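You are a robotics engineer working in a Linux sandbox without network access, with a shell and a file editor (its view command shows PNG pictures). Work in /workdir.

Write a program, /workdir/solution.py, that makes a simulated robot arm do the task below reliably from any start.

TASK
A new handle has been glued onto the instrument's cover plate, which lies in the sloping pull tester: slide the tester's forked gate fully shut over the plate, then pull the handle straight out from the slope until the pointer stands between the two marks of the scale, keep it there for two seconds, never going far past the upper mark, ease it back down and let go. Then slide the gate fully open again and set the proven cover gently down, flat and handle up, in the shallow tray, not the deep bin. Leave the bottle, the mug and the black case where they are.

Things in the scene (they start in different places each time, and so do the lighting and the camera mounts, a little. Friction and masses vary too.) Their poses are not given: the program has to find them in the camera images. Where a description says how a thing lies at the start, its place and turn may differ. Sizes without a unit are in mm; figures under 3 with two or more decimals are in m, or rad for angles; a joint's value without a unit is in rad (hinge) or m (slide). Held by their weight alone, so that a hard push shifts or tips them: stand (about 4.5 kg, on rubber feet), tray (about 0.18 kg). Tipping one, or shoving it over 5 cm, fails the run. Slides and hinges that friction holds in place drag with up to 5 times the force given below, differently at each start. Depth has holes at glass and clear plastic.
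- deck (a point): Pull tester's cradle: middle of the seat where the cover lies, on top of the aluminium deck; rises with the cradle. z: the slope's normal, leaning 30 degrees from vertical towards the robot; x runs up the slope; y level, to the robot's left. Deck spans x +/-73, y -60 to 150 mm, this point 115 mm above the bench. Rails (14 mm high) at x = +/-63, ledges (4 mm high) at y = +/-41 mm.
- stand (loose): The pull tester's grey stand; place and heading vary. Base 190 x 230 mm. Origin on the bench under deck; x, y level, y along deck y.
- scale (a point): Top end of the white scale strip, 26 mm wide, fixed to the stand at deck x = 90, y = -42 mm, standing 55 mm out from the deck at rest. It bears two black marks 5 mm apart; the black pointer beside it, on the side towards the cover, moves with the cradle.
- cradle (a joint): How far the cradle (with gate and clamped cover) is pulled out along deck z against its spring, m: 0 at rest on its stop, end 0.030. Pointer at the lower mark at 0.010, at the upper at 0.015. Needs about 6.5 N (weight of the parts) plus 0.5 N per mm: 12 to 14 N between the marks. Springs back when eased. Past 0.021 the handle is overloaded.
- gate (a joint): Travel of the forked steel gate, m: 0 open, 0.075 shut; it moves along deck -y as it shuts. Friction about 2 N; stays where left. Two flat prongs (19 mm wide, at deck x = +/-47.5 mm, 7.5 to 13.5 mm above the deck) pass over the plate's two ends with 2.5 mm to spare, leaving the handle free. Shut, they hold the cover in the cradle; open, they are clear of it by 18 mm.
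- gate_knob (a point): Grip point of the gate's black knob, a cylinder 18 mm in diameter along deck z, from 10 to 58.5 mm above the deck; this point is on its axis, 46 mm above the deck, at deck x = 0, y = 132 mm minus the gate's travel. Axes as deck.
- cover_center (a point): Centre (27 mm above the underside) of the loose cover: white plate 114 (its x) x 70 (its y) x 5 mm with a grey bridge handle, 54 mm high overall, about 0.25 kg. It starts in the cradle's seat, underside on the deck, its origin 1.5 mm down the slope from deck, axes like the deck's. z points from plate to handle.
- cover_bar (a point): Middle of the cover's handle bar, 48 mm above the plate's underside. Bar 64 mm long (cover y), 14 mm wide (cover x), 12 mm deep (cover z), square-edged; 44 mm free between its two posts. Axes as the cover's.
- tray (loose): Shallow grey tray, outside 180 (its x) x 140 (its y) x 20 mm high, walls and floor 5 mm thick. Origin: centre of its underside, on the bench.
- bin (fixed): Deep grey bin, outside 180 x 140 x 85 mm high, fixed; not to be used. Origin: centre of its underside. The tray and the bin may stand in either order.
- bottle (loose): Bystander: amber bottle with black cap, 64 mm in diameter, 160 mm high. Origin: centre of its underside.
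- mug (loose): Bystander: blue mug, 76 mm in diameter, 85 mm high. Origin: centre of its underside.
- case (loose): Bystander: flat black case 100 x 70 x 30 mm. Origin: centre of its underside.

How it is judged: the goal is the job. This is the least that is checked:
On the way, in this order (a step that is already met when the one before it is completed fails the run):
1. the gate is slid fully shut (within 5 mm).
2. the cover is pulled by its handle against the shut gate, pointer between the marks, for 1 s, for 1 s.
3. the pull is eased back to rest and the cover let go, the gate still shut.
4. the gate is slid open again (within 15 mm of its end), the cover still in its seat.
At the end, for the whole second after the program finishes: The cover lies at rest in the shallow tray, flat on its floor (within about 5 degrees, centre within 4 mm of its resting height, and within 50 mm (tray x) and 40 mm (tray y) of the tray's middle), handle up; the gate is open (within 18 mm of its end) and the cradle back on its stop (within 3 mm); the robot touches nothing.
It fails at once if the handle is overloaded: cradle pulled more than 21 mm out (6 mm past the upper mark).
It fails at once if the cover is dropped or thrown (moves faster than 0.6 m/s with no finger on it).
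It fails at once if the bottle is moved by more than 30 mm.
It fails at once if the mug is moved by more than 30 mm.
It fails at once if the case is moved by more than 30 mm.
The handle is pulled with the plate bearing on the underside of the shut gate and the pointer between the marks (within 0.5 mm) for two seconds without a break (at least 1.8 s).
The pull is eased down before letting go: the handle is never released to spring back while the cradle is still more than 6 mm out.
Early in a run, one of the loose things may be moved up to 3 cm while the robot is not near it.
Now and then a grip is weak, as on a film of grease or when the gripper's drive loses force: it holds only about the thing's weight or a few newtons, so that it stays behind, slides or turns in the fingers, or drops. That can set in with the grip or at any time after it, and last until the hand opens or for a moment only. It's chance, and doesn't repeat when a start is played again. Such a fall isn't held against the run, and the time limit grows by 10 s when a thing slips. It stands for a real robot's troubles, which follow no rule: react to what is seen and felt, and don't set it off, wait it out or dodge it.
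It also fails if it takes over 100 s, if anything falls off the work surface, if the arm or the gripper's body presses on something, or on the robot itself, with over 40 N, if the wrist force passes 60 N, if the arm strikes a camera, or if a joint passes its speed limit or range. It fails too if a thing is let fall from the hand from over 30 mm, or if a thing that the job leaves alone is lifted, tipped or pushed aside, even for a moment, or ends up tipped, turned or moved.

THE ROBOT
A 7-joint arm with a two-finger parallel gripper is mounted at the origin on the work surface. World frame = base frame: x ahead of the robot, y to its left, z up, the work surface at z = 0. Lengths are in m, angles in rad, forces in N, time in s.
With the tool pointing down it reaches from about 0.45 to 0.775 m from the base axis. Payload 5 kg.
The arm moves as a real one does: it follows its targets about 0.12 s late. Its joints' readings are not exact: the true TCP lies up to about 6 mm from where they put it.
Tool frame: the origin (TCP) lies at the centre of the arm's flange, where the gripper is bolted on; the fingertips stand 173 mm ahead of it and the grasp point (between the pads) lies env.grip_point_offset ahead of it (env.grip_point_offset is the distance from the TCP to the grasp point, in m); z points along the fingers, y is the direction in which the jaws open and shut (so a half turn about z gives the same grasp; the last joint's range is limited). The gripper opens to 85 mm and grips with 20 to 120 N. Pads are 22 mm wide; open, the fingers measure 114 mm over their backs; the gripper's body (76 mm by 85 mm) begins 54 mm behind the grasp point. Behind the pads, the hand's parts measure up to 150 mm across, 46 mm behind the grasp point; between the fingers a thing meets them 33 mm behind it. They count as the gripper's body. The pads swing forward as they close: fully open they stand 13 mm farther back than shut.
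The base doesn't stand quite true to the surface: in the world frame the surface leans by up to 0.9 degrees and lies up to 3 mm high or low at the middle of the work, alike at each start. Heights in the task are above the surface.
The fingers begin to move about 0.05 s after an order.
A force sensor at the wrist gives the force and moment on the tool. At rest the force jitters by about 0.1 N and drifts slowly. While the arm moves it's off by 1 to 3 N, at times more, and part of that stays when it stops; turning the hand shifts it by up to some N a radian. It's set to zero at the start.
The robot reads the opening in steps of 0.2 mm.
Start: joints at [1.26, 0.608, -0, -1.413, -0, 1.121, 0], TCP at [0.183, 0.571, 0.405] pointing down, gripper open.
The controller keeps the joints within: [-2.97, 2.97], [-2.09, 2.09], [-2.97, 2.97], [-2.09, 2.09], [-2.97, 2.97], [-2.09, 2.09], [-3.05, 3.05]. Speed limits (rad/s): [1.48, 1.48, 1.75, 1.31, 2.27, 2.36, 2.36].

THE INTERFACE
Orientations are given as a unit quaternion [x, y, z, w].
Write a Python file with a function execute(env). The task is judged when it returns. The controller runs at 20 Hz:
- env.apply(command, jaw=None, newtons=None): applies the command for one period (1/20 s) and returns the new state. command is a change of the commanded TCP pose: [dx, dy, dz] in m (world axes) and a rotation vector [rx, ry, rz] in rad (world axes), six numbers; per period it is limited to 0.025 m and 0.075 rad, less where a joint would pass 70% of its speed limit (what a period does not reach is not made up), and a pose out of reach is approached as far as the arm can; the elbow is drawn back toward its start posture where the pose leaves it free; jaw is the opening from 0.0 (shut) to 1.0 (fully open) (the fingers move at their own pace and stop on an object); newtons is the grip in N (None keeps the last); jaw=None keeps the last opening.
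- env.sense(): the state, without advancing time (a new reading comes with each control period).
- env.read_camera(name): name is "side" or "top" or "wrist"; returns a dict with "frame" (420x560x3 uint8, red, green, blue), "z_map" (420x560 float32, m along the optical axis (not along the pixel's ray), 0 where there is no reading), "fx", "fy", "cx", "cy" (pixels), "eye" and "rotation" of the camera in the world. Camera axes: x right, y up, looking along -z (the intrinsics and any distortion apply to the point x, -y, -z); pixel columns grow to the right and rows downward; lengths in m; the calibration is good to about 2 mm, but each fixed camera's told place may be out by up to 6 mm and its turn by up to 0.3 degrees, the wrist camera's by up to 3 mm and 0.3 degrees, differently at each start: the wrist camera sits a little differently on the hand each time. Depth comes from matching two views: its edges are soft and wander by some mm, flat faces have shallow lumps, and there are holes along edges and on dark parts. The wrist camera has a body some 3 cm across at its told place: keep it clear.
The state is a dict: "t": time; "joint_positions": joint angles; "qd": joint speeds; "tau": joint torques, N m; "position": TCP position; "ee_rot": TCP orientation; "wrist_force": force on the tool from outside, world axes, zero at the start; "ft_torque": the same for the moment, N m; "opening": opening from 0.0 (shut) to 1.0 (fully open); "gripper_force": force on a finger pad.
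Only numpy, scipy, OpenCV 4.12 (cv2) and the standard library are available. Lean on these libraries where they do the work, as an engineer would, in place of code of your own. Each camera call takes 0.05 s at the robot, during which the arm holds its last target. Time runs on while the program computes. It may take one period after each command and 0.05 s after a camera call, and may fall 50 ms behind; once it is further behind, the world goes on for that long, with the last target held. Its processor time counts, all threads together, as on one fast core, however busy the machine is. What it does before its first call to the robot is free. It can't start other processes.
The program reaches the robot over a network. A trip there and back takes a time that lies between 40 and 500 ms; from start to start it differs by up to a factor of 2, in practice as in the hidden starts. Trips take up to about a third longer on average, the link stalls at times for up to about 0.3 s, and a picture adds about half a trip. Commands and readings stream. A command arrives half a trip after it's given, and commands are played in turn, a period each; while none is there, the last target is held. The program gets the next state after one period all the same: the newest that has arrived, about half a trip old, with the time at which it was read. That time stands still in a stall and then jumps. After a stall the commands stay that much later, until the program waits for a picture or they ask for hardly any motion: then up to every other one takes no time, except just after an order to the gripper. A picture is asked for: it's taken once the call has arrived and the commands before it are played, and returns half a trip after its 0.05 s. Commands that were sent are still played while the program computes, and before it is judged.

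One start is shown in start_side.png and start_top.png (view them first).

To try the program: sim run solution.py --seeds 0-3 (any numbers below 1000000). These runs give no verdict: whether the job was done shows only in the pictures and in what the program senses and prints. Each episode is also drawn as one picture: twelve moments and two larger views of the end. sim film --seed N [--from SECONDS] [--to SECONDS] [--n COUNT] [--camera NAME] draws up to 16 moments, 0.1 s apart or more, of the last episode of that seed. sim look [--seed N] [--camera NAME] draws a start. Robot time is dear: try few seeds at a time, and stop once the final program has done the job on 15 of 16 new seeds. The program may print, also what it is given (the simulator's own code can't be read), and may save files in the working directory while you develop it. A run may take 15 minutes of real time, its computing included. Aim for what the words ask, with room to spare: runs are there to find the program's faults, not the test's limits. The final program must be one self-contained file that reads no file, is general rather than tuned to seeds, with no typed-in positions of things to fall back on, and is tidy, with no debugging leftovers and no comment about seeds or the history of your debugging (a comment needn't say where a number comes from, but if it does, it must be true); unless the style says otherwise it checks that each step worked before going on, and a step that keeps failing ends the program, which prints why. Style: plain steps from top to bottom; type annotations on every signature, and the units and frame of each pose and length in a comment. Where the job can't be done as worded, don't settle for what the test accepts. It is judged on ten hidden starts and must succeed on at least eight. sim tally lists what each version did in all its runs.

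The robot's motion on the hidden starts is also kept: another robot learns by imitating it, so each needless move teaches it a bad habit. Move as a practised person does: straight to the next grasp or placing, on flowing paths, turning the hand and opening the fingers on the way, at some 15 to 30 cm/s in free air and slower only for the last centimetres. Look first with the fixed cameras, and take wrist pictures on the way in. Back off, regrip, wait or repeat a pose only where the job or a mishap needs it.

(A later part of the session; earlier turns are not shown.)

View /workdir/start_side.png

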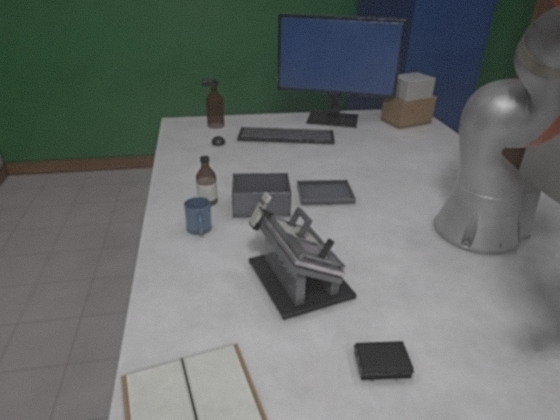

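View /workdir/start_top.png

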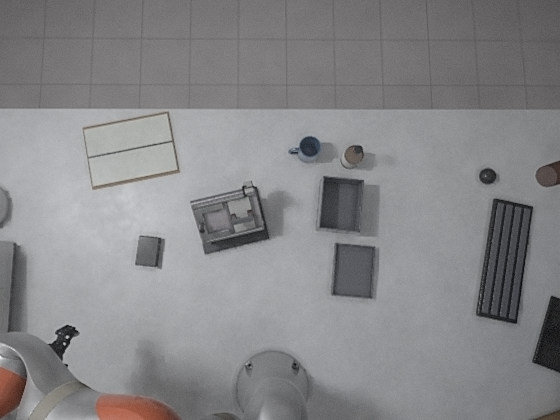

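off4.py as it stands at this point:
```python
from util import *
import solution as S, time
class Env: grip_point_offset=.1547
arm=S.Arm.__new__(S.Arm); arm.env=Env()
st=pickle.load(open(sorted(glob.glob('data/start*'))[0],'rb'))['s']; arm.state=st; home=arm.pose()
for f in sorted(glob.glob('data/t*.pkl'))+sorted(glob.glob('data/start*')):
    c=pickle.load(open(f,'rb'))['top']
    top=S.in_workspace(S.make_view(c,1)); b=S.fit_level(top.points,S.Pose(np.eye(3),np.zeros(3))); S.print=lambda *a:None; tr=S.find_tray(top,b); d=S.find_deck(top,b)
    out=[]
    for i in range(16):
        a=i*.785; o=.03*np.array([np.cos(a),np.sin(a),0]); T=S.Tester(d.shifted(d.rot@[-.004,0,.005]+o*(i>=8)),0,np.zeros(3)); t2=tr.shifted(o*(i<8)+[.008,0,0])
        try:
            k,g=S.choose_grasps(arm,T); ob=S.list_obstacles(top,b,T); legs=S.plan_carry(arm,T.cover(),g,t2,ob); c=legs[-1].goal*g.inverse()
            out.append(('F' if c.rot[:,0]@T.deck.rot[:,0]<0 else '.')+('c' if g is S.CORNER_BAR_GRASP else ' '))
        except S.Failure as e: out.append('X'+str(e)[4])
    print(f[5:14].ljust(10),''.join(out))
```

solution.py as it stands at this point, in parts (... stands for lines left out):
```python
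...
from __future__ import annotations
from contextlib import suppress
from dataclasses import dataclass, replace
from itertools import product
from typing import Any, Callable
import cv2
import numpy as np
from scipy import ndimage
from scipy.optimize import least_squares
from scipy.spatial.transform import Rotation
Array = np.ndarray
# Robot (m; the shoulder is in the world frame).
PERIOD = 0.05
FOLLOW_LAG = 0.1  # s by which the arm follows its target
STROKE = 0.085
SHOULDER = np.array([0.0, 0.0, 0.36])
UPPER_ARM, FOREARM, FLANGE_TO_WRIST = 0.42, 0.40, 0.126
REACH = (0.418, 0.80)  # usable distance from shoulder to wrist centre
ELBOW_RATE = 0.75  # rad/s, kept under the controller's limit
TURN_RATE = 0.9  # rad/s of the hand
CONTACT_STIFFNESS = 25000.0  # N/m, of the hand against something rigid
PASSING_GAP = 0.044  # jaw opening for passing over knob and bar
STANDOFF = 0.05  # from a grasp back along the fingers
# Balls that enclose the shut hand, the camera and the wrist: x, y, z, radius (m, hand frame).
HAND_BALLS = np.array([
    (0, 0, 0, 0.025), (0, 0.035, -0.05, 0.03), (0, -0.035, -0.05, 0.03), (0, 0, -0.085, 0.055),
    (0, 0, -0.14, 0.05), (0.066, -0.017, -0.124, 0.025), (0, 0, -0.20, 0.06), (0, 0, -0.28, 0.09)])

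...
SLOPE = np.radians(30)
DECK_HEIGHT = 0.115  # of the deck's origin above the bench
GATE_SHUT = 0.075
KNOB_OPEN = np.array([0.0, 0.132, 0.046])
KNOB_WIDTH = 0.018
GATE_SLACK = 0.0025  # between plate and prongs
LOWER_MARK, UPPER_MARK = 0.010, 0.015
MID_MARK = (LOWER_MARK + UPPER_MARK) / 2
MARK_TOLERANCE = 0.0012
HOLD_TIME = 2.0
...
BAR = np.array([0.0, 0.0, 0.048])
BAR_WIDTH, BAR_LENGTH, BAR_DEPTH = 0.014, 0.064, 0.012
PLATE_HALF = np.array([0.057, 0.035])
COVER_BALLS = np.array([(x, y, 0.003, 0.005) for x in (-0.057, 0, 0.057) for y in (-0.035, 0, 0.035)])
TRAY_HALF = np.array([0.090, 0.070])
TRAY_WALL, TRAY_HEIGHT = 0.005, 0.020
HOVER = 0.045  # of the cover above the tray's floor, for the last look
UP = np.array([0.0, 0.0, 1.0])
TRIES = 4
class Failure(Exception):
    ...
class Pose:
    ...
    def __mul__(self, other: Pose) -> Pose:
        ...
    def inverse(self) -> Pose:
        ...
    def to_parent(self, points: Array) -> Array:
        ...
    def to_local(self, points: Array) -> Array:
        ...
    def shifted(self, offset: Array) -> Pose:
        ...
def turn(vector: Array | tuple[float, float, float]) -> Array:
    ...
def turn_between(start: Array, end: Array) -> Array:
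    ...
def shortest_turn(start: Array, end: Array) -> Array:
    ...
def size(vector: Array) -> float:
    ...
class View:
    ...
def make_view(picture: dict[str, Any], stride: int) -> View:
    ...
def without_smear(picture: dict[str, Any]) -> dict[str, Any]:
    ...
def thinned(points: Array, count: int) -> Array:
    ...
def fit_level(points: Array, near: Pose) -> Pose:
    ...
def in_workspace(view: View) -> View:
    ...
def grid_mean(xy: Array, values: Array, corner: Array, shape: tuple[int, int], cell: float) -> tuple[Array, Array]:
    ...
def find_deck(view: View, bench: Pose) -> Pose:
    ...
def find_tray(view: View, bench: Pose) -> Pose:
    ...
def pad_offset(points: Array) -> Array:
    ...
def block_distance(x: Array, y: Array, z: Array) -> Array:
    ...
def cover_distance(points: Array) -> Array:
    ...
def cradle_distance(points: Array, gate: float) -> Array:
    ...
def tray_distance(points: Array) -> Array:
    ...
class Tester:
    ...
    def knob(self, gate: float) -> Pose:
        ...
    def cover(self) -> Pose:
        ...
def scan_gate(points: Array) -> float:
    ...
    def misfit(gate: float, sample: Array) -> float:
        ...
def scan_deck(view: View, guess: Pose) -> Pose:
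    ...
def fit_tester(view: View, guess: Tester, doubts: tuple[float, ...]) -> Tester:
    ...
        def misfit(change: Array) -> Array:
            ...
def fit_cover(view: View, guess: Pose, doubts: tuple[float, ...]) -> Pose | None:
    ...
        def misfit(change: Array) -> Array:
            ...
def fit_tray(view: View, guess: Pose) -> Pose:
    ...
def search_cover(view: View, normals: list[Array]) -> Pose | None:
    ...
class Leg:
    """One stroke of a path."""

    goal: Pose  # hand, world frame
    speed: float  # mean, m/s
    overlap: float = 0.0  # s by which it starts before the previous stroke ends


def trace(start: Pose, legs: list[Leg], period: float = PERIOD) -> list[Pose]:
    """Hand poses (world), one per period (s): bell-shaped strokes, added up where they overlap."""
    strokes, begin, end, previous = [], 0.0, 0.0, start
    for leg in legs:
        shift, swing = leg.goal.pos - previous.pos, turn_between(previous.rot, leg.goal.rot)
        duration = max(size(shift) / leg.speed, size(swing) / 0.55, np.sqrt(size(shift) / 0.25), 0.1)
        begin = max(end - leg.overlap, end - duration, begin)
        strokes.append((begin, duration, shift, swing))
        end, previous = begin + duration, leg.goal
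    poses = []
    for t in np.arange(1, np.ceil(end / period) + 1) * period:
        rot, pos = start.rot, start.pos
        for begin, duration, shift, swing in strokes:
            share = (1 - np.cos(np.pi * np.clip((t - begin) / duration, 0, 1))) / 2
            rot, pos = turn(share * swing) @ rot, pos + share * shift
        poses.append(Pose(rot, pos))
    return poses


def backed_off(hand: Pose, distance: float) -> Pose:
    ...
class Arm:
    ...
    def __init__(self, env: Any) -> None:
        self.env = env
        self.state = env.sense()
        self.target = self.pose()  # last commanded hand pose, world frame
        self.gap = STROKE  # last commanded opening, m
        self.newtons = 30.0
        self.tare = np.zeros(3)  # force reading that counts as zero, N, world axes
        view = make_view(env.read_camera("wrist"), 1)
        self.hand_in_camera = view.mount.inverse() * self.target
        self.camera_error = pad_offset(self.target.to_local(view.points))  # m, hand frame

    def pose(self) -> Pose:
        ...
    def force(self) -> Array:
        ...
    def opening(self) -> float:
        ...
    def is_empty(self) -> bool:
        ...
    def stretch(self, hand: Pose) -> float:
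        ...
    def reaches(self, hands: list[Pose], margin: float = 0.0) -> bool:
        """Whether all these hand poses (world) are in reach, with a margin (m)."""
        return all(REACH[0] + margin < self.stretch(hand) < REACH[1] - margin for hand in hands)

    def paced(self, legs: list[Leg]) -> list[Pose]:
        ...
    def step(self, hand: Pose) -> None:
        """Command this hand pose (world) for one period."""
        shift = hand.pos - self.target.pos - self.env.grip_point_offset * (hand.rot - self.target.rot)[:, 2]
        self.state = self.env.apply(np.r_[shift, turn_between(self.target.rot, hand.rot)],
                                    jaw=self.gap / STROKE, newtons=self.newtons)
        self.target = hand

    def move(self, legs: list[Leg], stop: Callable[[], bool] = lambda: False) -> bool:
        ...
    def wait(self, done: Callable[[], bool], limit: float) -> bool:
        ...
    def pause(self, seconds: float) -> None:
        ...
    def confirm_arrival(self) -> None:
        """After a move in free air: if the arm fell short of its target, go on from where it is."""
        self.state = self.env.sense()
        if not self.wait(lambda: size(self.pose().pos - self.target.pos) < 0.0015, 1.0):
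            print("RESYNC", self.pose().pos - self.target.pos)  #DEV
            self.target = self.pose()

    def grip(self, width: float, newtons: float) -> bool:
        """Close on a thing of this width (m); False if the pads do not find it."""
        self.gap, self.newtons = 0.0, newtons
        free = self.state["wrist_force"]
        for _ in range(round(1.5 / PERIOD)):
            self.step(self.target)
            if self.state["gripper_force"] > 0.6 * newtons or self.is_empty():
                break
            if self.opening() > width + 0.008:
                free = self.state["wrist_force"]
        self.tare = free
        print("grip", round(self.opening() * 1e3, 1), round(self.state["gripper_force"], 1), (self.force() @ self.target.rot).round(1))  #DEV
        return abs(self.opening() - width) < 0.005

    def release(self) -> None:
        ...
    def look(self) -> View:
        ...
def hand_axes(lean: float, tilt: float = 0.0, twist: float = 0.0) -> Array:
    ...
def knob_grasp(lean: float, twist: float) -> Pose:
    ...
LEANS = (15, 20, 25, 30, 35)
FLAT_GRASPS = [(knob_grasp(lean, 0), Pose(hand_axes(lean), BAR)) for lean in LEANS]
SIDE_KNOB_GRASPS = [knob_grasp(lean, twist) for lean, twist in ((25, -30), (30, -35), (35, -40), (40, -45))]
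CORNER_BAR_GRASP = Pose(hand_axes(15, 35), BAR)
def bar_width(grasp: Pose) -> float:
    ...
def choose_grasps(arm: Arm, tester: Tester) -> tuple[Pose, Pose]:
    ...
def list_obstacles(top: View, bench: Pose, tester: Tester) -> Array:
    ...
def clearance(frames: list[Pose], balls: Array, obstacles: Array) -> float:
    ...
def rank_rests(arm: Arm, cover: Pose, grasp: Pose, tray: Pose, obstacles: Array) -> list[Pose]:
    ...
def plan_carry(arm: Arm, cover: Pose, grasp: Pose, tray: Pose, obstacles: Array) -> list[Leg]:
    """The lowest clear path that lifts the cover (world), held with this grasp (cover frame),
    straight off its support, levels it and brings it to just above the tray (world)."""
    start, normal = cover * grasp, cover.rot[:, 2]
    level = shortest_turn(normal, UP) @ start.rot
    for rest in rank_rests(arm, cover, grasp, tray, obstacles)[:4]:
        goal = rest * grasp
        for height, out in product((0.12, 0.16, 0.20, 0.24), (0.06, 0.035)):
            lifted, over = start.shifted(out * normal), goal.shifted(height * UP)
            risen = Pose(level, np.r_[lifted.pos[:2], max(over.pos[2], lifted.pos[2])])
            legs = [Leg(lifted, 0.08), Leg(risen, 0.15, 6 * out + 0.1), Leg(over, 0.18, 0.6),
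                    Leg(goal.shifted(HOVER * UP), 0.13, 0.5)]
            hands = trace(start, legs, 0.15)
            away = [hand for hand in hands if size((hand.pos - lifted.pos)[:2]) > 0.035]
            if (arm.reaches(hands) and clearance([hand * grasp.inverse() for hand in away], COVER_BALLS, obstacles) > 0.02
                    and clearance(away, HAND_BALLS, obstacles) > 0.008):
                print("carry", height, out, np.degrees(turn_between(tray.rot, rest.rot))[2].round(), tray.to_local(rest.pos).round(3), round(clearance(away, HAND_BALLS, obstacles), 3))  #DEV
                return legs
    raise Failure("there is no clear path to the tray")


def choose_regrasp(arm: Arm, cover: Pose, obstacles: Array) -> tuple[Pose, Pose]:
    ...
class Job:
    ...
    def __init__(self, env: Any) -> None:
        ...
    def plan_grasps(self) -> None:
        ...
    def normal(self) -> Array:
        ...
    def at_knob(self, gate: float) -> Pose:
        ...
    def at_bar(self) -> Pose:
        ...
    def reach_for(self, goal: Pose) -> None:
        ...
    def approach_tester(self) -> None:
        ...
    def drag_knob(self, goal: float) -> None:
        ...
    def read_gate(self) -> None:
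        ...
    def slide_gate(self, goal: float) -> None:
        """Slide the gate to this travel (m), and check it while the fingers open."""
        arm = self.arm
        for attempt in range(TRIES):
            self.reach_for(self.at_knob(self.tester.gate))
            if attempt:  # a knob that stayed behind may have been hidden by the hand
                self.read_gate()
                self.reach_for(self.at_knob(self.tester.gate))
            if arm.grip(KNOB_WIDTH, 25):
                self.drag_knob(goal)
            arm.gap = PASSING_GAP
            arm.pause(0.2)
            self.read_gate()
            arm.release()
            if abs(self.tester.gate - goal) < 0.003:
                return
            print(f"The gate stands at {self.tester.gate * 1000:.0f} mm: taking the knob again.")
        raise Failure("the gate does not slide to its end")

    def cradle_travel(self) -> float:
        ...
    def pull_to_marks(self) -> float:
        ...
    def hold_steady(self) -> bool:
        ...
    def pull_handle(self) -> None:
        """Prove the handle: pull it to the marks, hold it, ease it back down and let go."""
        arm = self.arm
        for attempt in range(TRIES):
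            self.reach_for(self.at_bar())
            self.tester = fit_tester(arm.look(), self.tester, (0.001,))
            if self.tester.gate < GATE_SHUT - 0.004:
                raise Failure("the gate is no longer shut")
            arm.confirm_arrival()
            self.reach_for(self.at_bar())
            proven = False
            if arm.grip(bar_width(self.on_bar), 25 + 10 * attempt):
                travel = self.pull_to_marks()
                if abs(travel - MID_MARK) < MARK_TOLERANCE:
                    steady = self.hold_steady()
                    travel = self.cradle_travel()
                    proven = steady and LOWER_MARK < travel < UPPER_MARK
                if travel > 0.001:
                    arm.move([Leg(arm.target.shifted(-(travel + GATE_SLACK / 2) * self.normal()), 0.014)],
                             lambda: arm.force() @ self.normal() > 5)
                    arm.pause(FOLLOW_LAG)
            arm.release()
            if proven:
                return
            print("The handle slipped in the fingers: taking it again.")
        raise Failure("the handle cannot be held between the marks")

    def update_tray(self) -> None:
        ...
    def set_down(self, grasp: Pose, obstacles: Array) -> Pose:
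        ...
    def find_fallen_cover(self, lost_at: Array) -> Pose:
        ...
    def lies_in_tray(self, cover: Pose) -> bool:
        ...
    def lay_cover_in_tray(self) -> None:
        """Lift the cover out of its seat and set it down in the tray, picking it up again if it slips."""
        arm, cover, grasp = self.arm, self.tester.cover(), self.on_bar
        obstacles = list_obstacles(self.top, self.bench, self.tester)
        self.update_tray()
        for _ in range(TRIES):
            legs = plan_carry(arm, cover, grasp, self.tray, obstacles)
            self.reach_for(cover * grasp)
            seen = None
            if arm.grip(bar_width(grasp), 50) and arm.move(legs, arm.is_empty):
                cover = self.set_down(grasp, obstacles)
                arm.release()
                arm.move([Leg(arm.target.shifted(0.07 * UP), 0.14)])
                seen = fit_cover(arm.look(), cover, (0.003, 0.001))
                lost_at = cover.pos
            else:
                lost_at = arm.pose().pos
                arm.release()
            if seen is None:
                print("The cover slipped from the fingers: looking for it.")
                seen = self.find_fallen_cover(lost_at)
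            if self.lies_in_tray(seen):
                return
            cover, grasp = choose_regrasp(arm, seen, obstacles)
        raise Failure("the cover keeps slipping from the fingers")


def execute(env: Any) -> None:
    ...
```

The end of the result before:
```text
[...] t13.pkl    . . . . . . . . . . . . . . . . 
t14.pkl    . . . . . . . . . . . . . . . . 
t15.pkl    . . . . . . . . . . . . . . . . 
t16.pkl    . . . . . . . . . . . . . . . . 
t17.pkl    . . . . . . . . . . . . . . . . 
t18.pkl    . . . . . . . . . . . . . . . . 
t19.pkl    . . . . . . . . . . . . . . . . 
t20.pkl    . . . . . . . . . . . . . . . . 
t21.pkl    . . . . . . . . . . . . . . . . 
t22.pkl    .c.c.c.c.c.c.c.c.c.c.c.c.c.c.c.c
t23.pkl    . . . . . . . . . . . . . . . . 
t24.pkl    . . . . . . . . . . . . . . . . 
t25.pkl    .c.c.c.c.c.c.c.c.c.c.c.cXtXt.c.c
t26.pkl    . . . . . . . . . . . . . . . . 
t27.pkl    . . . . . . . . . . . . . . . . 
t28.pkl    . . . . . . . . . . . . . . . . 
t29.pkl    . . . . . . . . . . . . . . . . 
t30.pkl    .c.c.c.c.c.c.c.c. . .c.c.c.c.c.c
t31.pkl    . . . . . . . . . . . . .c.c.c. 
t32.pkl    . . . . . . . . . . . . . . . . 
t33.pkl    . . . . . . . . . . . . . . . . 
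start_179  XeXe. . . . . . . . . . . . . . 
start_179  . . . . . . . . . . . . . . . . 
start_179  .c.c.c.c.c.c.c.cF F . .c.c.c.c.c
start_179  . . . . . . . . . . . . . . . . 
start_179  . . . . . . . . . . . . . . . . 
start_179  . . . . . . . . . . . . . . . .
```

```bash
cd /workdir; python3 - <<'E'
s=open('solution.py').read()
def rep(a,b):
    global s
    assert s.count(a)==1,a
    s=s.replace(a,b)
rep('''def trace(''','''def heading(hand: Pose) -> float:
    """Angle (rad) from straight away from the base to the camera's side of a hand (world).
    The last joint follows it, so it cannot pass a half turn."""
    return float(np.angle(complex(*hand.rot[:2, 0]) / complex(*hand.pos[:2])))


def trace(''')
rep('''        duration = max(''','''        if abs(heading(leg.goal) - heading(previous) - swing[2]) > np.pi:
            swing *= 1 - 2 * np.pi / size(swing)  # the other way round
        duration = max(''')
rep("return all(REACH[0] + margin < self.stretch(hand) < REACH[1] - margin for hand in hands)",
"""return all(REACH[0] + margin < self.stretch(hand) < REACH[1] - margin and abs(heading(hand)) < MAX_HEADING
                   for hand in hands)""")
rep("ELBOW_RATE =","MAX_HEADING = 2.9  # rad, see heading()\nELBOW_RATE =")
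rep('''        if not self.wait(lambda: size(self.pose().pos - self.target.pos) < 0.0015, 1.0):
''','''        if not self.wait(lambda: size(self.pose().pos - self.target.pos) < 0.0015
                         and size(turn_between(self.pose().rot, self.target.rot)) < 0.01, 1.0):
''')
rep("    for rest in rank_rests(arm, cover, grasp, tray, obstacles)[:4]:","    for room, rest in product((0.02, 0.008), rank_rests(arm, cover, grasp, tray, obstacles)[:3]):")
rep("COVER_BALLS, obstacles) > 0.02\n","COVER_BALLS, obstacles) > room\n")
rep("HAND_BALLS, obstacles) > 0.008)","HAND_BALLS, obstacles) > room - 0.012)")
rep("-(travel + GATE_SLACK / 2)","-(travel + GATE_SLACK)")
rep("        self.newtons = 30.0\n","")
rep("newtons=self.newtons","newtons=GRIP")
rep("def grip(self, width: float, newtons: float)","def grip(self, width: float)")
rep("self.gap, self.newtons = 0.0, newtons","self.gap = 0.0")
rep("0.6 * newtons","0.6 * GRIP")
rep("arm.grip(KNOB_WIDTH, 25)","arm.grip(KNOB_WIDTH)")
rep("bar_width(self.on_bar), 25 + 10 * attempt)","bar_width(self.on_bar))")
rep("bar_width(grasp), 50)","bar_width(grasp))")
rep('''        for attempt in range(TRIES):
            self.reach_for(self.at_bar())''','''        for _ in range(TRIES):
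            self.reach_for(self.at_bar())''')
rep("PASSING_GAP = 0.044","GRIP = 28.0  # N: ample for the pull, yet the pads slide before the wrist is overloaded\nPASSING_GAP = 0.044")
open('solution.py','w').write(s)
E
OPENBLAS_NUM_THREADS=1 python3 off4.py | grep -E 'X|F'; cat solution.py
```

```text
t11.pkl    . . . F F . . . . . . . . . F F 
t25.pkl    .c.c.c.c.c.c.c.c.c.c.c.cXtXt.c.c
start_179  .c.c.c.c.c.c.c.cF F . .c.c.c.c.c
"""Pull-test the cover's handle in the sloping tester, then lay the cover in the tray.

Units are m, rad, N and s. Frames:
  world  the robot's base: x ahead, y left, z up.
  deck   middle of the cover's seat: x up the slope, y level to the left, z the slope's normal.
  cover  middle of the plate's underside: y along the bar, z from plate to handle.
  tray   middle of the tray's underside: x along its long side, z up.
  hand   the grasp point between the pads: z along the fingers, y the jaw axis, camera at +x.
"""
from __future__ import annotations

from contextlib import suppress
from dataclasses import dataclass, replace
from itertools import product
from typing import Any, Callable

import cv2
import numpy as np
from scipy import ndimage
from scipy.optimize import least_squares
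from scipy.spatial.transform import Rotation

Array = np.ndarray

# Robot (m; the shoulder is in the world frame).
PERIOD = 0.05
FOLLOW_LAG = 0.1  # s by which the arm follows its target
STROKE = 0.085
SHOULDER = np.array([0.0, 0.0, 0.36])
UPPER_ARM, FOREARM, FLANGE_TO_WRIST = 0.42, 0.40, 0.126
REACH = (0.418, 0.80)  # usable distance from shoulder to wrist centre
MAX_HEADING = 2.9  # rad, see heading()
ELBOW_RATE = 0.75  # rad/s, kept under the controller's limit
TURN_RATE = 0.9  # rad/s of the hand
CONTACT_STIFFNESS = 25000.0  # N/m, of the hand against something rigid
GRIP = 28.0  # N: ample for the pull, yet the pads slide before the wrist is overloaded
PASSING_GAP = 0.044  # jaw opening for passing over knob and bar
STANDOFF = 0.05  # from a grasp back along the fingers
# Balls that enclose the shut hand, the camera and the wrist: x, y, z, radius (m, hand frame).
HAND_BALLS = np.array([
    (0, 0, 0, 0.025), (0, 0.035, -0.05, 0.03), (0, -0.035, -0.05, 0.03), (0, 0, -0.085, 0.055),
    (0, 0, -0.14, 0.05), (0.066, -0.017, -0.124, 0.025), (0, 0, -0.20, 0.06), (0, 0, -0.28, 0.09)])

# Tester (m, deck frame).
SLOPE = np.radians(30)
DECK_HEIGHT = 0.115  # of the deck's origin above the bench
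GATE_SHUT = 0.075
KNOB_OPEN = np.array([0.0, 0.132, 0.046])
KNOB_WIDTH = 0.018
GATE_SLACK = 0.0025  # between plate and prongs
LOWER_MARK, UPPER_MARK = 0.010, 0.015
MID_MARK = (LOWER_MARK + UPPER_MARK) / 2
MARK_TOLERANCE = 0.0012
HOLD_TIME = 2.0

# Cover (m, cover frame) and tray (m, tray frame).
BAR = np.array([0.0, 0.0, 0.048])
BAR_WIDTH, BAR_LENGTH, BAR_DEPTH = 0.014, 0.064, 0.012
PLATE_HALF = np.array([0.057, 0.035])
COVER_BALLS = np.array([(x, y, 0.003, 0.005) for x in (-0.057, 0, 0.057) for y in (-0.035, 0, 0.035)])
TRAY_HALF = np.array([0.090, 0.070])
TRAY_WALL, TRAY_HEIGHT = 0.005, 0.020
HOVER = 0.045  # of the cover above the tray's floor, for the last look

UP = np.array([0.0, 0.0, 1.0])
TRIES = 4


class Failure(Exception):
    """A step cannot be done; the message says why."""


@dataclass(frozen=True)
class Pose:
    """A frame within a parent frame: its axes as the columns of `rot`, its origin `pos` in m."""

    rot: Array
    pos: Array

    def __mul__(self, other: Pose) -> Pose:
        return Pose(self.rot @ other.rot, self.to_parent(other.pos))

    def inverse(self) -> Pose:
        return Pose(self.rot.T, -self.pos @ self.rot)

    def to_parent(self, points: Array) -> Array:
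        return points @ self.rot.T + self.pos

    def to_local(self, points: Array) -> Array:
        return (points - self.pos) @ self.rot

    def shifted(self, offset: Array) -> Pose:
        """The same frame moved by `offset` (m, parent axes)."""
        return Pose(self.rot, self.pos + offset)


def turn(vector: Array | tuple[float, float, float]) -> Array:
    """Rotation matrix of a rotation vector (rad)."""
    return cv2.Rodrigues(np.asarray(vector, float))[0]


def turn_between(start: Array, end: Array) -> Array:
    """Rotation vector (rad, parent axes) that takes one rotation matrix to another."""
    return Rotation.from_matrix(end @ start.T).as_rotvec()


def shortest_turn(start: Array, end: Array) -> Array:
    """The smallest rotation, as a matrix, that takes one direction to another."""
    return Rotation.align_vectors([end], [start])[0].as_matrix()


def size(vector: Array) -> float:
    return float(np.linalg.norm(vector))


# ---------------------------------------------------------------- seeing

@dataclass(frozen=True)
class View:
    """The pixels of one picture that have depth."""

    points: Array  # m, world frame
    grey: Array  # brightness, 0 to 255
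    mount: Pose  # world frame: the camera, or for a wrist view the hand, as the picture was taken


def make_view(picture: dict[str, Any], stride: int) -> View:
    depth = picture["z_map"][::stride, ::stride]
    row, col = np.nonzero(depth > 0)
    rays = np.stack([(col * stride - picture["cx"]) / picture["fx"],
                     (picture["cy"] - row * stride) / picture["fy"], -np.ones(len(row))], axis=1)
    camera = Pose(Rotation.from_quat(picture["rotation"]).as_matrix(), np.asarray(picture["eye"]))
    grey = cv2.cvtColor(picture["frame"], cv2.COLOR_RGB2GRAY)[row * stride, col * stride]
    return View(camera.to_parent(rays * depth[row, col, None]), grey.astype(float), camera)


def without_smear(picture: dict[str, Any]) -> dict[str, Any]:
    """The picture without the depth that is smeared across steps, where it runs almost along the rays."""
    depth = picture["z_map"]
    rise = np.hypot(cv2.Sobel(depth, cv2.CV_32F, 1, 0), cv2.Sobel(depth, cv2.CV_32F, 0, 1)) / 8
    return {**picture, "z_map": np.where(rise * picture["fx"] < 2.5 * depth, depth, 0)}


def thinned(points: Array, count: int) -> Array:
    """At most `count` of the points, drawn evenly."""
    return points[np.random.default_rng(0).permutation(len(points))[:count]]


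def fit_level(points: Array, near: Pose) -> Pose:
    """The plane that most points (m, world) lie in close to the xy plane of `near`, as a frame."""
    local = near.to_local(thinned(points, 6000))
    basis = np.c_[local[:, :2], np.ones(len(local))]
    plane = np.array([0.0, 0.0, np.median(local[:, 2])])
    for band in (0.012, 0.006, 0.004):
        close = np.abs(basis @ plane - local[:, 2]) < band
        plane = np.linalg.lstsq(basis[close], local[close, 2], rcond=None)[0]
    return near * Pose(turn((plane[1], -plane[0], 0)), np.array([0, 0, plane[2]]))


def in_workspace(view: View) -> View:
    """The part of a view that lies low over the bench, within the arm's reach."""
    x, y, z = view.points.T
    keep = (x > 0.2) & (np.hypot(x, y) < 0.9) & (np.abs(y) < 0.65) & (z > -0.04) & (z < 0.25)
    return View(view.points[keep], view.grey[keep], view.mount)


def grid_mean(xy: Array, values: Array, corner: Array, shape: tuple[int, int], cell: float) -> tuple[Array, Array]:
    """Mean of the values in each square cell (m) of a grid, and which cells hold any."""
    index = np.floor((xy - corner) / cell).astype(int)
    inside = np.all((index >= 0) & (index < shape), axis=1)
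    flat = np.ravel_multi_index(index[inside].T, shape)
    count = np.bincount(flat, minlength=np.prod(shape)).reshape(shape)
    total = np.bincount(flat, values[inside], np.prod(shape)).reshape(shape)
    return (total / np.maximum(count, 1)).astype(np.float32), count > 0


def find_deck(view: View, bench: Pose) -> Pose:
    """Rough deck pose (world) from above: the one broad patch that stands high over the bench."""
    cell = 0.006
    points = bench.to_local(view.points)
    points = points[points[:, 2] > 0.06]
    corner = points[:, :2].min(axis=0)
    index = ((points[:, :2] - corner) / cell).astype(int)
    mask = np.zeros(index.max(axis=0) + 1, np.uint8)
    mask[tuple(index.T)] = 1
    mask = cv2.morphologyEx(mask, cv2.MORPH_CLOSE, np.ones((2, 2)), anchor=(0, 0))
    mask = cv2.morphologyEx(np.roll(mask, 1, axis=(0, 1)), cv2.MORPH_OPEN, np.ones((9, 9)))
    count, labels, stats, _ = cv2.connectedComponentsWithStats(mask)
    if count < 2:
        raise Failure("the tester is not in the top picture")
    patch = labels[tuple(index.T)] == 1 + np.argmax(stats[1:, cv2.CC_STAT_AREA])
    middle, _, angle = cv2.minAreaRect(points[patch, :2].astype(np.float32))
    axes = turn((0, 0, np.radians((angle + 45) % 90 - 45))) @ turn((0, -SLOPE, 0))
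    return bench * Pose(axes, np.array([*middle, DECK_HEIGHT]) - 0.045 * axes[:, 1])


def find_tray(view: View, bench: Pose) -> Pose:
    """Rough tray pose (world) from above: a low rim of the right size around a dark floor."""
    cell, corner, shape, half_template = 0.005, np.array([0.2, -0.7]), (140, 280), 26
    points = bench.to_local(view.points)
    height, seen = grid_mean(points[:, :2], points[:, 2], corner, shape, cell)
    grey, _ = grid_mean(points[:, :2], view.grey, corner, shape, cell)
    tall = cv2.dilate((height > 0.04).astype(np.uint8), np.ones((5, 5))) > 0
    low = seen & ~tall
    rim = np.where(low, np.clip(height, -0.004, 0.014) / 0.014, 0).astype(np.float32)
    dark = np.where(low, np.clip(1 - grey / np.percentile(grey[low], 75), 0, 0.3), -1.0 * tall).astype(np.float32)

    span = np.arange(-half_template, half_template + 1) * cell
    offsets = np.stack(np.meshgrid(span, span, indexing="ij"), axis=-1)
    best = (-np.inf, 0.0, (0, 0))
    for yaw in np.radians(np.arange(-90, 90, 5)):
        outside = (np.abs(offsets @ turn(yaw * UP)[:2, :2]) - TRAY_HALF + TRAY_WALL / 2).max(axis=-1)
        ridge = np.exp(-(outside / 0.005) ** 2) - np.exp(-(outside / 0.015) ** 2) / 3
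        floor = (outside < 0) / np.sum(outside < 0)
        score = (cv2.matchTemplate(rim, (ridge / ridge.clip(0).sum()).astype(np.float32), cv2.TM_CCORR)
                 + cv2.matchTemplate(dark, floor.astype(np.float32), cv2.TM_CCORR))
        best = max(best, (score.max(), yaw, np.unravel_index(score.argmax(), score.shape)))
    score, yaw, index = best
    print("tray score", round(float(score), 2))  #DEV
    if score < 0.35:
        raise Failure("the tray is not in the top picture")
    middle = corner + (np.array(index) + half_template + 0.5) * cell
    return bench * Pose(turn(yaw * UP), np.array([*middle, 0.0]))


def pad_offset(points: Array) -> Array:
    """How far (m, hand frame) the fully open pads are seen from their true place, in points (m, hand frame)
    from the wrist camera: the error of its mount."""
    x, y, z = points.T
    on_pads = (z > -0.023) & (z < 0)
    inner = [np.median(y[on_pads & (np.abs(x) < 0.007) & (np.abs(y - side) < 0.006)])
             for side in (-STROKE / 2, STROKE / 2)]
    edge = np.median(x[on_pads & (np.abs(x - 0.011) < 0.005) & (np.abs(y - inner[1] - 0.004) < 0.002)])
    return np.nan_to_num([edge - 0.011, np.mean(inner), 0.0])


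def block_distance(x: Array, y: Array, z: Array) -> Array:
    """Signed distance (m) to a block, from how far each point lies outside it along each axis."""
    outside = np.sqrt(np.maximum(x, 0) ** 2 + np.maximum(y, 0) ** 2 + np.maximum(z, 0) ** 2)
    return outside + np.minimum(np.maximum(np.maximum(x, y), z), 0)


def cover_distance(points: Array) -> Array:
    """Signed distance (m) from points in the cover frame to the cover, taken as solid from above."""
    x, y, z = np.abs(points[:, 0]), np.abs(points[:, 1]), points[:, 2]
    return np.minimum(block_distance(x - PLATE_HALF[0], y - PLATE_HALF[1], z - 0.005),
                      block_distance(x - BAR_WIDTH / 2, y - BAR_LENGTH / 2, z - 0.054))


def cradle_distance(points: Array, gate: float) -> Array:
    """Signed distance (m) from points in the deck frame to the cradle with its gate at this travel (m)."""
    x, y, z = np.abs(points[:, 0]), points[:, 1], points[:, 2]
    knob_y = y + gate - KNOB_OPEN[1]
    return np.min([
        block_distance(x - 0.073, np.abs(y - 0.045) - 0.105, z),  # deck
        block_distance(np.abs(x - 0.063) - 0.0045, np.abs(y - 0.045) - 0.100, z - 0.014),  # rails
        block_distance(x - 0.057, np.abs(np.abs(y) - 0.041) - 0.0035, z - 0.004),  # ledges
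        block_distance(np.abs(x - 0.0475) - 0.0095, np.abs(knob_y + 0.035) - 0.044, z - 0.0135),  # prongs
        block_distance(x - 0.057, np.abs(knob_y) - 0.009, z - 0.0135),  # the prongs' yoke
        block_distance(np.hypot(x, knob_y) - KNOB_WIDTH / 2, np.full_like(x, -1), z - 0.0585),  # knob
    ], axis=0)


def tray_distance(points: Array) -> Array:
    """Signed distance (m) from points in the tray frame to the tray and the bench under it."""
    x, y, z = np.abs(points[:, 0]) - TRAY_HALF[0], np.abs(points[:, 1]) - TRAY_HALF[1], points[:, 2]
    wall = np.abs(np.maximum(x, y) + TRAY_WALL / 2) - TRAY_WALL / 2
    return np.min([z, block_distance(x, y, z - TRAY_WALL),
                   block_distance(wall, np.full_like(z, -1), z - TRAY_HEIGHT)], axis=0)


@dataclass(frozen=True)
class Tester:
    deck: Pose  # world frame
    gate: float  # travel, m
    seat: Array  # the cover's origin, m, deck frame

    def knob(self, gate: float) -> Pose:
        """The knob's grip point (world, axes as the deck's) at this gate travel (m)."""
        return self.deck * Pose(np.eye(3), KNOB_OPEN - [0, gate, 0])

    def cover(self) -> Pose:
        """The seated cover (world)."""
        return self.deck * Pose(np.eye(3), self.seat)


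def scan_gate(points: Array) -> float:
    """The gate travel (m) that best explains these points (m, deck frame)."""
    def misfit(gate: float, sample: Array) -> float:
        return np.abs(cradle_distance(sample, gate)).clip(0, 0.004).sum()

    rough = min(np.linspace(0, GATE_SHUT, 16), key=lambda gate: misfit(gate, points[:900]))
    return float(min(rough + np.arange(-4, 5) * 0.001, key=lambda gate: misfit(gate, points)))


def scan_deck(view: View, guess: Pose) -> Pose:
    """The deck pose (world), up to 5 cm from the guess, that explains most of a wrist view."""
    points = guess.to_local(view.points)
    points = thinned(points[np.all(np.abs(points - [0, 0.045, 0.02]) < [0.12, 0.15, 0.06], axis=1)], 500)
    if len(points) < 500:
        raise Failure("the tester is not in the wrist picture")
    steps = np.arange(-0.05, 0.051, 0.01)
    level = np.median(points[:, 2]) - 0.005
    shift = min((np.array([x, y, level]) for x, y in product(steps, steps)),
                key=lambda option: np.abs(cradle_distance(points - option, 0.005)).clip(0, 0.015).sum())
    return guess * Pose(np.eye(3), shift)


def fit_tester(view: View, guess: Tester, doubts: tuple[float, ...]) -> Tester:
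    """Fit the tester's shape to a wrist view in passes, each allowing for a smaller error (m)."""
    deck, gate, seat = guess.deck, guess.gate, guess.seat
    for doubt in doubts:
        points = deck.to_local(view.points)
        near = np.all(np.abs(points[:, :2] - [0, 0.045]) < np.array([0.075, 0.107]) + 3 * doubt, axis=1)
        points = points[near & (points[:, 2] > -0.003 - 1.5 * doubt) & (points[:, 2] < 0.1)]
        if len(points) < 500:
            raise Failure("the tester is not in the wrist picture")
        rough = doubt > 0.002
        points = thinned(points, 900 if rough else 2500)
< truncated lines 323-674 >
...se, obstacles: Array) -> list[Leg]:
    """The lowest clear path that lifts the cover (world), held with this grasp (cover frame),
    straight off its support, levels it and brings it to just above the tray (world)."""
    start, normal = cover * grasp, cover.rot[:, 2]
    level = shortest_turn(normal, UP) @ start.rot
    for room, rest in product((0.02, 0.008), rank_rests(arm, cover, grasp, tray, obstacles)[:3]):
        goal = rest * grasp
        for height, out in product((0.12, 0.16, 0.20, 0.24), (0.06, 0.035)):
            lifted, over = start.shifted(out * normal), goal.shifted(height * UP)
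            risen = Pose(level, np.r_[lifted.pos[:2], max(over.pos[2], lifted.pos[2])])
            legs = [Leg(lifted, 0.08), Leg(risen, 0.15, 6 * out + 0.1), Leg(over, 0.18, 0.6),
                    Leg(goal.shifted(HOVER * UP), 0.13, 0.5)]
            hands = trace(start, legs, 0.15)
            away = [hand for hand in hands if size((hand.pos - lifted.pos)[:2]) > 0.035]
            if (arm.reaches(hands) and clearance([hand * grasp.inverse() for hand in away], COVER_BALLS, obstacles) > room
                    and clearance(away, HAND_BALLS, obstacles) > room - 0.012):
                print("carry", height, out, np.degrees(turn_between(tray.rot, rest.rot))[2].round(), tray.to_local(rest.pos).round(3), round(clearance(away, HAND_BALLS, obstacles), 3))  #DEV
                return legs
    raise Failure("there is no clear path to the tray")


def choose_regrasp(arm: Arm, cover: Pose, obstacles: Array) -> tuple[Pose, Pose]:
    """For a cover (world) that has slipped: its pose with the half turn that suits the hand, and a grasp (cover frame)."""
    options = []
    for half_turn, grasp in product((0, np.pi), [Pose(hand_axes(lean), BAR) for lean in (0, *LEANS)] + [CORNER_BAR_GRASP]):
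        turned = cover * Pose(turn((0, 0, half_turn)), np.zeros(3))
        hand = turned * grasp
        room = clearance([hand], HAND_BALLS[1:], obstacles)
        if room > 0 and arm.reaches([hand, backed_off(hand, STANDOFF), hand.shifted(0.035 * cover.rot[:, 2])], 0.003):
            cost = size(turn_between(arm.target.rot, hand.rot)) + 100 * max(0.0, 0.015 - room) + (grasp is CORNER_BAR_GRASP)
            options.append((cost, turned, grasp))
    if not options:
        raise Failure("the cover has fallen where the hand cannot take it")
    return min(options, key=lambda option: option[0])[1:]


# ---------------------------------------------------------------- the job

class Job:
    """The steps of the job, and what has been seen so far."""

    def __init__(self, env: Any) -> None:
        self.top = in_workspace(make_view(env.read_camera("top"), 1))
        self.bench = fit_level(self.top.points, Pose(np.eye(3), np.zeros(3)))
        self.tray = find_tray(self.top, self.bench)
        self.tester = Tester(find_deck(self.top, self.bench), 0.005, np.array([-0.0015, 0.0, 0.0]))
        self.arm = Arm(env)
        self.plan_grasps()

    def plan_grasps(self) -> None:
        """Choose the grasps for the tester as it is now known."""
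        on_knob, self.on_bar = choose_grasps(self.arm, self.tester)  # on_bar: hand, cover frame
        self.knob_open = self.tester.knob(0.0) * on_knob  # hand on the open gate's knob, world frame

    def normal(self) -> Array:
        """The slope's normal (world axes)."""
        return self.tester.deck.rot[:, 2]

    def at_knob(self, gate: float) -> Pose:
        """Hand pose (world) on the knob at this gate travel (m)."""
        return self.knob_open.shifted(-gate * self.tester.deck.rot[:, 1])

    def at_bar(self) -> Pose:
        """Hand pose (world) on the seated cover's bar."""
        return self.tester.cover() * self.on_bar

    def reach_for(self, goal: Pose) -> None:
        """Take the open hand to a pose (world) on knob or bar. If it is already in line, they pass
        between the fingers; otherwise it comes in along its fingers, first drawing back if it is low."""
        here = self.arm.target
        if size(turn_between(here.rot, goal.rot)) < 0.06 and abs(goal.to_local(here.pos)[1]) < 0.012:
            if size(goal.pos - here.pos) > 0.0003:
                self.arm.move([Leg(goal, 0.15)])
            return
        legs = [Leg(backed_off(here, STANDOFF), 0.12)] if self.tester.deck.to_local(here.pos)[2] < 0.08 else []
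        self.arm.move(legs + [Leg(backed_off(goal, STANDOFF), 0.18, 0.2), Leg(goal, 0.10, 0.2)])

    def approach_tester(self) -> None:
        """Go to just above the knob, and measure the tester from there."""
        self.arm.gap = PASSING_GAP
        above = self.at_knob(0.0).shifted(self.tester.deck.rot @ [0, 0.025, 0.065])
        self.arm.move([Leg(above, 0.2)])
        view = self.arm.look()
        guess = replace(self.tester, deck=scan_deck(view, self.tester.deck))
        self.tester = fit_tester(view, guess, (0.008, 0.004, 0.001))
        self.arm.confirm_arrival()
        self.plan_grasps()

    def drag_knob(self, goal: float) -> None:
        """Drag the gripped knob lightly against the stop at this travel (m), or until it slips or jams.
        Across the slide the hand yields to the force it feels, and so learns where the guides run."""
        arm, start = self.arm, self.arm.target
        along = self.tester.deck.rot[:, 1]
        end = start.shifted(-(goal - self.tester.gate + np.copysign(0.002, goal - self.tester.gate)) * along)
        drift = np.zeros(3)
        for hand in trace(start, [Leg(end, 0.06)]) + [end] * 3:
            unloaded = arm.pose().pos + arm.force() / CONTACT_STIFFNESS - start.pos
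            drift += 0.5 * ((unloaded - along * (unloaded @ along)).clip(-0.003, 0.003) - drift)
            arm.step(hand.shifted(drift))
            if arm.is_empty() or size(arm.force()) > 28:
                return
        self.knob_open = self.knob_open.shifted(drift)

    def read_gate(self) -> None:
        """Measure the gate's travel from where the hand is."""
        self.tester = replace(self.tester, gate=fit_tester(self.arm.look(), self.tester, (0.001,)).gate)

    def slide_gate(self, goal: float) -> None:
        """Slide the gate to this travel (m), and check it while the fingers open."""
        arm = self.arm
        for attempt in range(TRIES):
            self.reach_for(self.at_knob(self.tester.gate))
            if attempt:  # a knob that stayed behind may have been hidden by the hand
                self.read_gate()
                self.reach_for(self.at_knob(self.tester.gate))
            if arm.grip(KNOB_WIDTH):
                self.drag_knob(goal)
            arm.gap = PASSING_GAP
            arm.pause(0.2)
            self.read_gate()
            arm.release()
            if abs(self.tester.gate - goal) < 0.003:
                return
            print(f"The gate stands at {self.tester.gate * 1000:.0f} mm: taking the knob again.")
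        raise Failure("the gate does not slide to its end")

    def cradle_travel(self) -> float:
        """How far (m) the cradle, and with it the pointer, stands out from its rest, by the wrist camera."""
        rest, view = self.tester, self.arm.look()
        points = rest.deck.to_local(view.points)
        bare_deck = (np.abs(points[:, 0]) < 0.05) & (np.abs(points[:, 1] - 0.105) < 0.03) & (np.abs(points[:, 2]) < 0.04)
        rough = np.median(points[bare_deck, 2])
        guess = Tester(rest.deck.shifted(rough * self.normal()), rest.gate, rest.seat + min(rough, GATE_SLACK) * UP)
        seen = fit_tester(view, guess, (0.001,))
        print("cradle", round(rough * 1e3, 1), round(rest.deck.to_local(seen.knob(GATE_SHUT).pos)[2] * 1e3 - 46, 1), (self.arm.force() @ rest.deck.rot).round(1))  #DEV
        return float((seen.knob(GATE_SHUT).pos - rest.knob(GATE_SHUT).pos) @ self.normal())

    def pull_to_marks(self) -> float:
        """Pull the gripped handle until the pointer is between the marks or the grip slips;
        returns the cradle's travel (m)."""
        arm, travel, pulled = self.arm, -GATE_SLACK, 0.0
        for _ in range(3):
            pulled += MID_MARK - travel
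            arm.move([Leg(arm.target.shifted((MID_MARK - travel) * self.normal()), 0.014)],
                     lambda: -arm.force() @ self.normal() > 22)
            arm.pause(FOLLOW_LAG)
            travel = self.cradle_travel()
            if abs(travel - MID_MARK) < MARK_TOLERANCE or pulled - GATE_SLACK - travel > 0.004:
                break
        return travel

    def hold_steady(self) -> bool:
        """Hold still for the test's time; False if the pull changes, as it does when the pointer moves."""
        arm = self.arm
        begin, pull = arm.state["t"], arm.force() @ self.normal()
        arm.wait(lambda: arm.state["t"] > begin + HOLD_TIME or abs(arm.force() @ self.normal() - pull) > 2, 5.0)
        return arm.state["t"] > begin + HOLD_TIME and pull < -6

    def pull_handle(self) -> None:
        """Prove the handle: pull it to the marks, hold it, ease it back down and let go."""
        arm = self.arm
        for _ in range(TRIES):
            self.reach_for(self.at_bar())
            self.tester = fit_tester(arm.look(), self.tester, (0.001,))
            if self.tester.gate < GATE_SHUT - 0.004:
                raise Failure("the gate is no longer shut")
            arm.confirm_arrival()
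            self.reach_for(self.at_bar())
            proven = False
            if arm.grip(bar_width(self.on_bar)):
                travel = self.pull_to_marks()
                if abs(travel - MID_MARK) < MARK_TOLERANCE:
                    steady = self.hold_steady()
                    travel = self.cradle_travel()
                    proven = steady and LOWER_MARK < travel < UPPER_MARK
                if travel > 0.001:
                    arm.move([Leg(arm.target.shifted(-(travel + GATE_SLACK) * self.normal()), 0.014)],
                             lambda: arm.force() @ self.normal() > 5)
                    arm.pause(FOLLOW_LAG)
            arm.release()
            if proven:
                return
            print("The handle slipped in the fingers: taking it again.")
        raise Failure("the handle cannot be held between the marks")

    def update_tray(self) -> None:
        """Look for the tray again from above, as it may have been moved; keep its place if the arm hides it."""
        with suppress(Failure):
            tray = find_tray(in_workspace(make_view(self.arm.env.read_camera("top"), 1)), self.bench)
            if size(tray.pos - self.tray.pos) < 0.05:
                print("tray moved", (self.tray.to_local(tray.pos) * 1e3).round())  #DEV
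                self.tray = tray

    def set_down(self, grasp: Pose, obstacles: Array) -> Pose:
        """From above the tray, measure the tray and the cover in the hand (nominally at `grasp`,
        cover frame) and lower the cover until it touches; returns where it should now lie (world)."""
        arm = self.arm
        view = arm.look()
        self.tray = fit_tray(view, self.tray)
        flat_grasp = Pose(shortest_turn(grasp.rot[:, 1], np.array([1.0, 0, 0])) @ grasp.rot, grasp.pos)
        nominal = flat_grasp if arm.opening() < BAR_WIDTH else grasp
        cover = fit_cover(view, view.mount * nominal.inverse(), (0.006, 0.002, 0.001))
        doubt = 0.0005 if cover is not None else 0.02  # m, of the plate's height
        cover = cover if cover is not None else view.mount * nominal.inverse()
        grasp = cover.inverse() * view.mount
        arm.confirm_arrival()
        rests = [rest for rest in rank_rests(arm, cover, grasp, self.tray, obstacles) if rest.rot[:, 0] @ cover.rot[:, 0] > 0]
        if not rests:
            raise Failure("the tray is out of the arm's reach")
        goal = rests[0] * grasp
        arm.tare = arm.state["wrist_force"]
        legs = [Leg(goal.shifted((doubt + 0.003) * UP), 0.07), Leg(goal.shifted(doubt * UP), 0.007, 0.2)]
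        if arm.move(legs, lambda: arm.force()[2] > 8 or arm.is_empty()):
            creep = 0.0012 + doubt / 10  # m/s
            for _ in range(round((2 * doubt + 0.002) / creep / PERIOD)):
                arm.step(arm.target.shifted(-creep * PERIOD * UP))
                if arm.force()[2] > 3 or arm.is_empty():
                    break
        print("down", arm.force().round(1), ((arm.target.pos - goal.pos) * 1e3).round(1))  #DEV
        return rests[0]

    def find_fallen_cover(self, lost_at: Array) -> Pose:
        """Look down from above the place (m, world) where the cover left the hand; returns its pose (world)."""
        arm = self.arm
        axes = shortest_turn(arm.target.rot[:, 2], -UP) @ arm.target.rot
        for height in (0.26, 0.36):
            above = Pose(axes, np.r_[lost_at[:2], height] - 0.05 * axes[:, 0])
            arm.move([Leg(arm.target.shifted(max(0.0, 0.24 - arm.target.pos[2]) * UP), 0.15), Leg(above, 0.18, 0.4)])
            cover = search_cover(arm.look(), [self.normal(), UP])
            arm.confirm_arrival()
            if cover is not None:
                return cover
        raise Failure("the cover has fallen and is not to be seen handle up")

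    def lies_in_tray(self, cover: Pose) -> bool:
        """Whether a cover at this pose (world) lies flat on the tray's floor."""
        local = self.tray.inverse() * cover
        return bool(local.rot[2, 2] > np.cos(np.radians(3)) and np.all(np.abs(local.pos[:2]) < [0.045, 0.036]))

    def lay_cover_in_tray(self) -> None:
        """Lift the cover out of its seat and set it down in the tray, picking it up again if it slips."""
        arm, cover, grasp = self.arm, self.tester.cover(), self.on_bar
        obstacles = list_obstacles(self.top, self.bench, self.tester)
        self.update_tray()
        for _ in range(TRIES):
            legs = plan_carry(arm, cover, grasp, self.tray, obstacles)
            self.reach_for(cover * grasp)
            seen = None
            if arm.grip(bar_width(grasp)) and arm.move(legs, arm.is_empty):
                cover = self.set_down(grasp, obstacles)
                arm.release()
                arm.move([Leg(arm.target.shifted(0.07 * UP), 0.14)])
                seen = fit_cover(arm.look(), cover, (0.003, 0.001))
                lost_at = cover.pos
            else:
                lost_at = arm.pose().pos
                arm.release()
            if seen is None:
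                print("The cover slipped from the fingers: looking for it.")
                seen = self.find_fallen_cover(lost_at)
            if self.lies_in_tray(seen):
                return
            cover, grasp = choose_regrasp(arm, seen, obstacles)
        raise Failure("the cover keeps slipping from the fingers")


def execute(env: Any) -> None:
    try:
        job = Job(env)
        job.approach_tester()
        job.slide_gate(GATE_SHUT)
        job.pull_handle()
        job.slide_gate(0.0)
        job.lay_cover_in_tray()
        print("Done: the handle held, and the cover lies in the tray.")
    except Failure as failure:
        print(f"Stopped: {failure}.")
```

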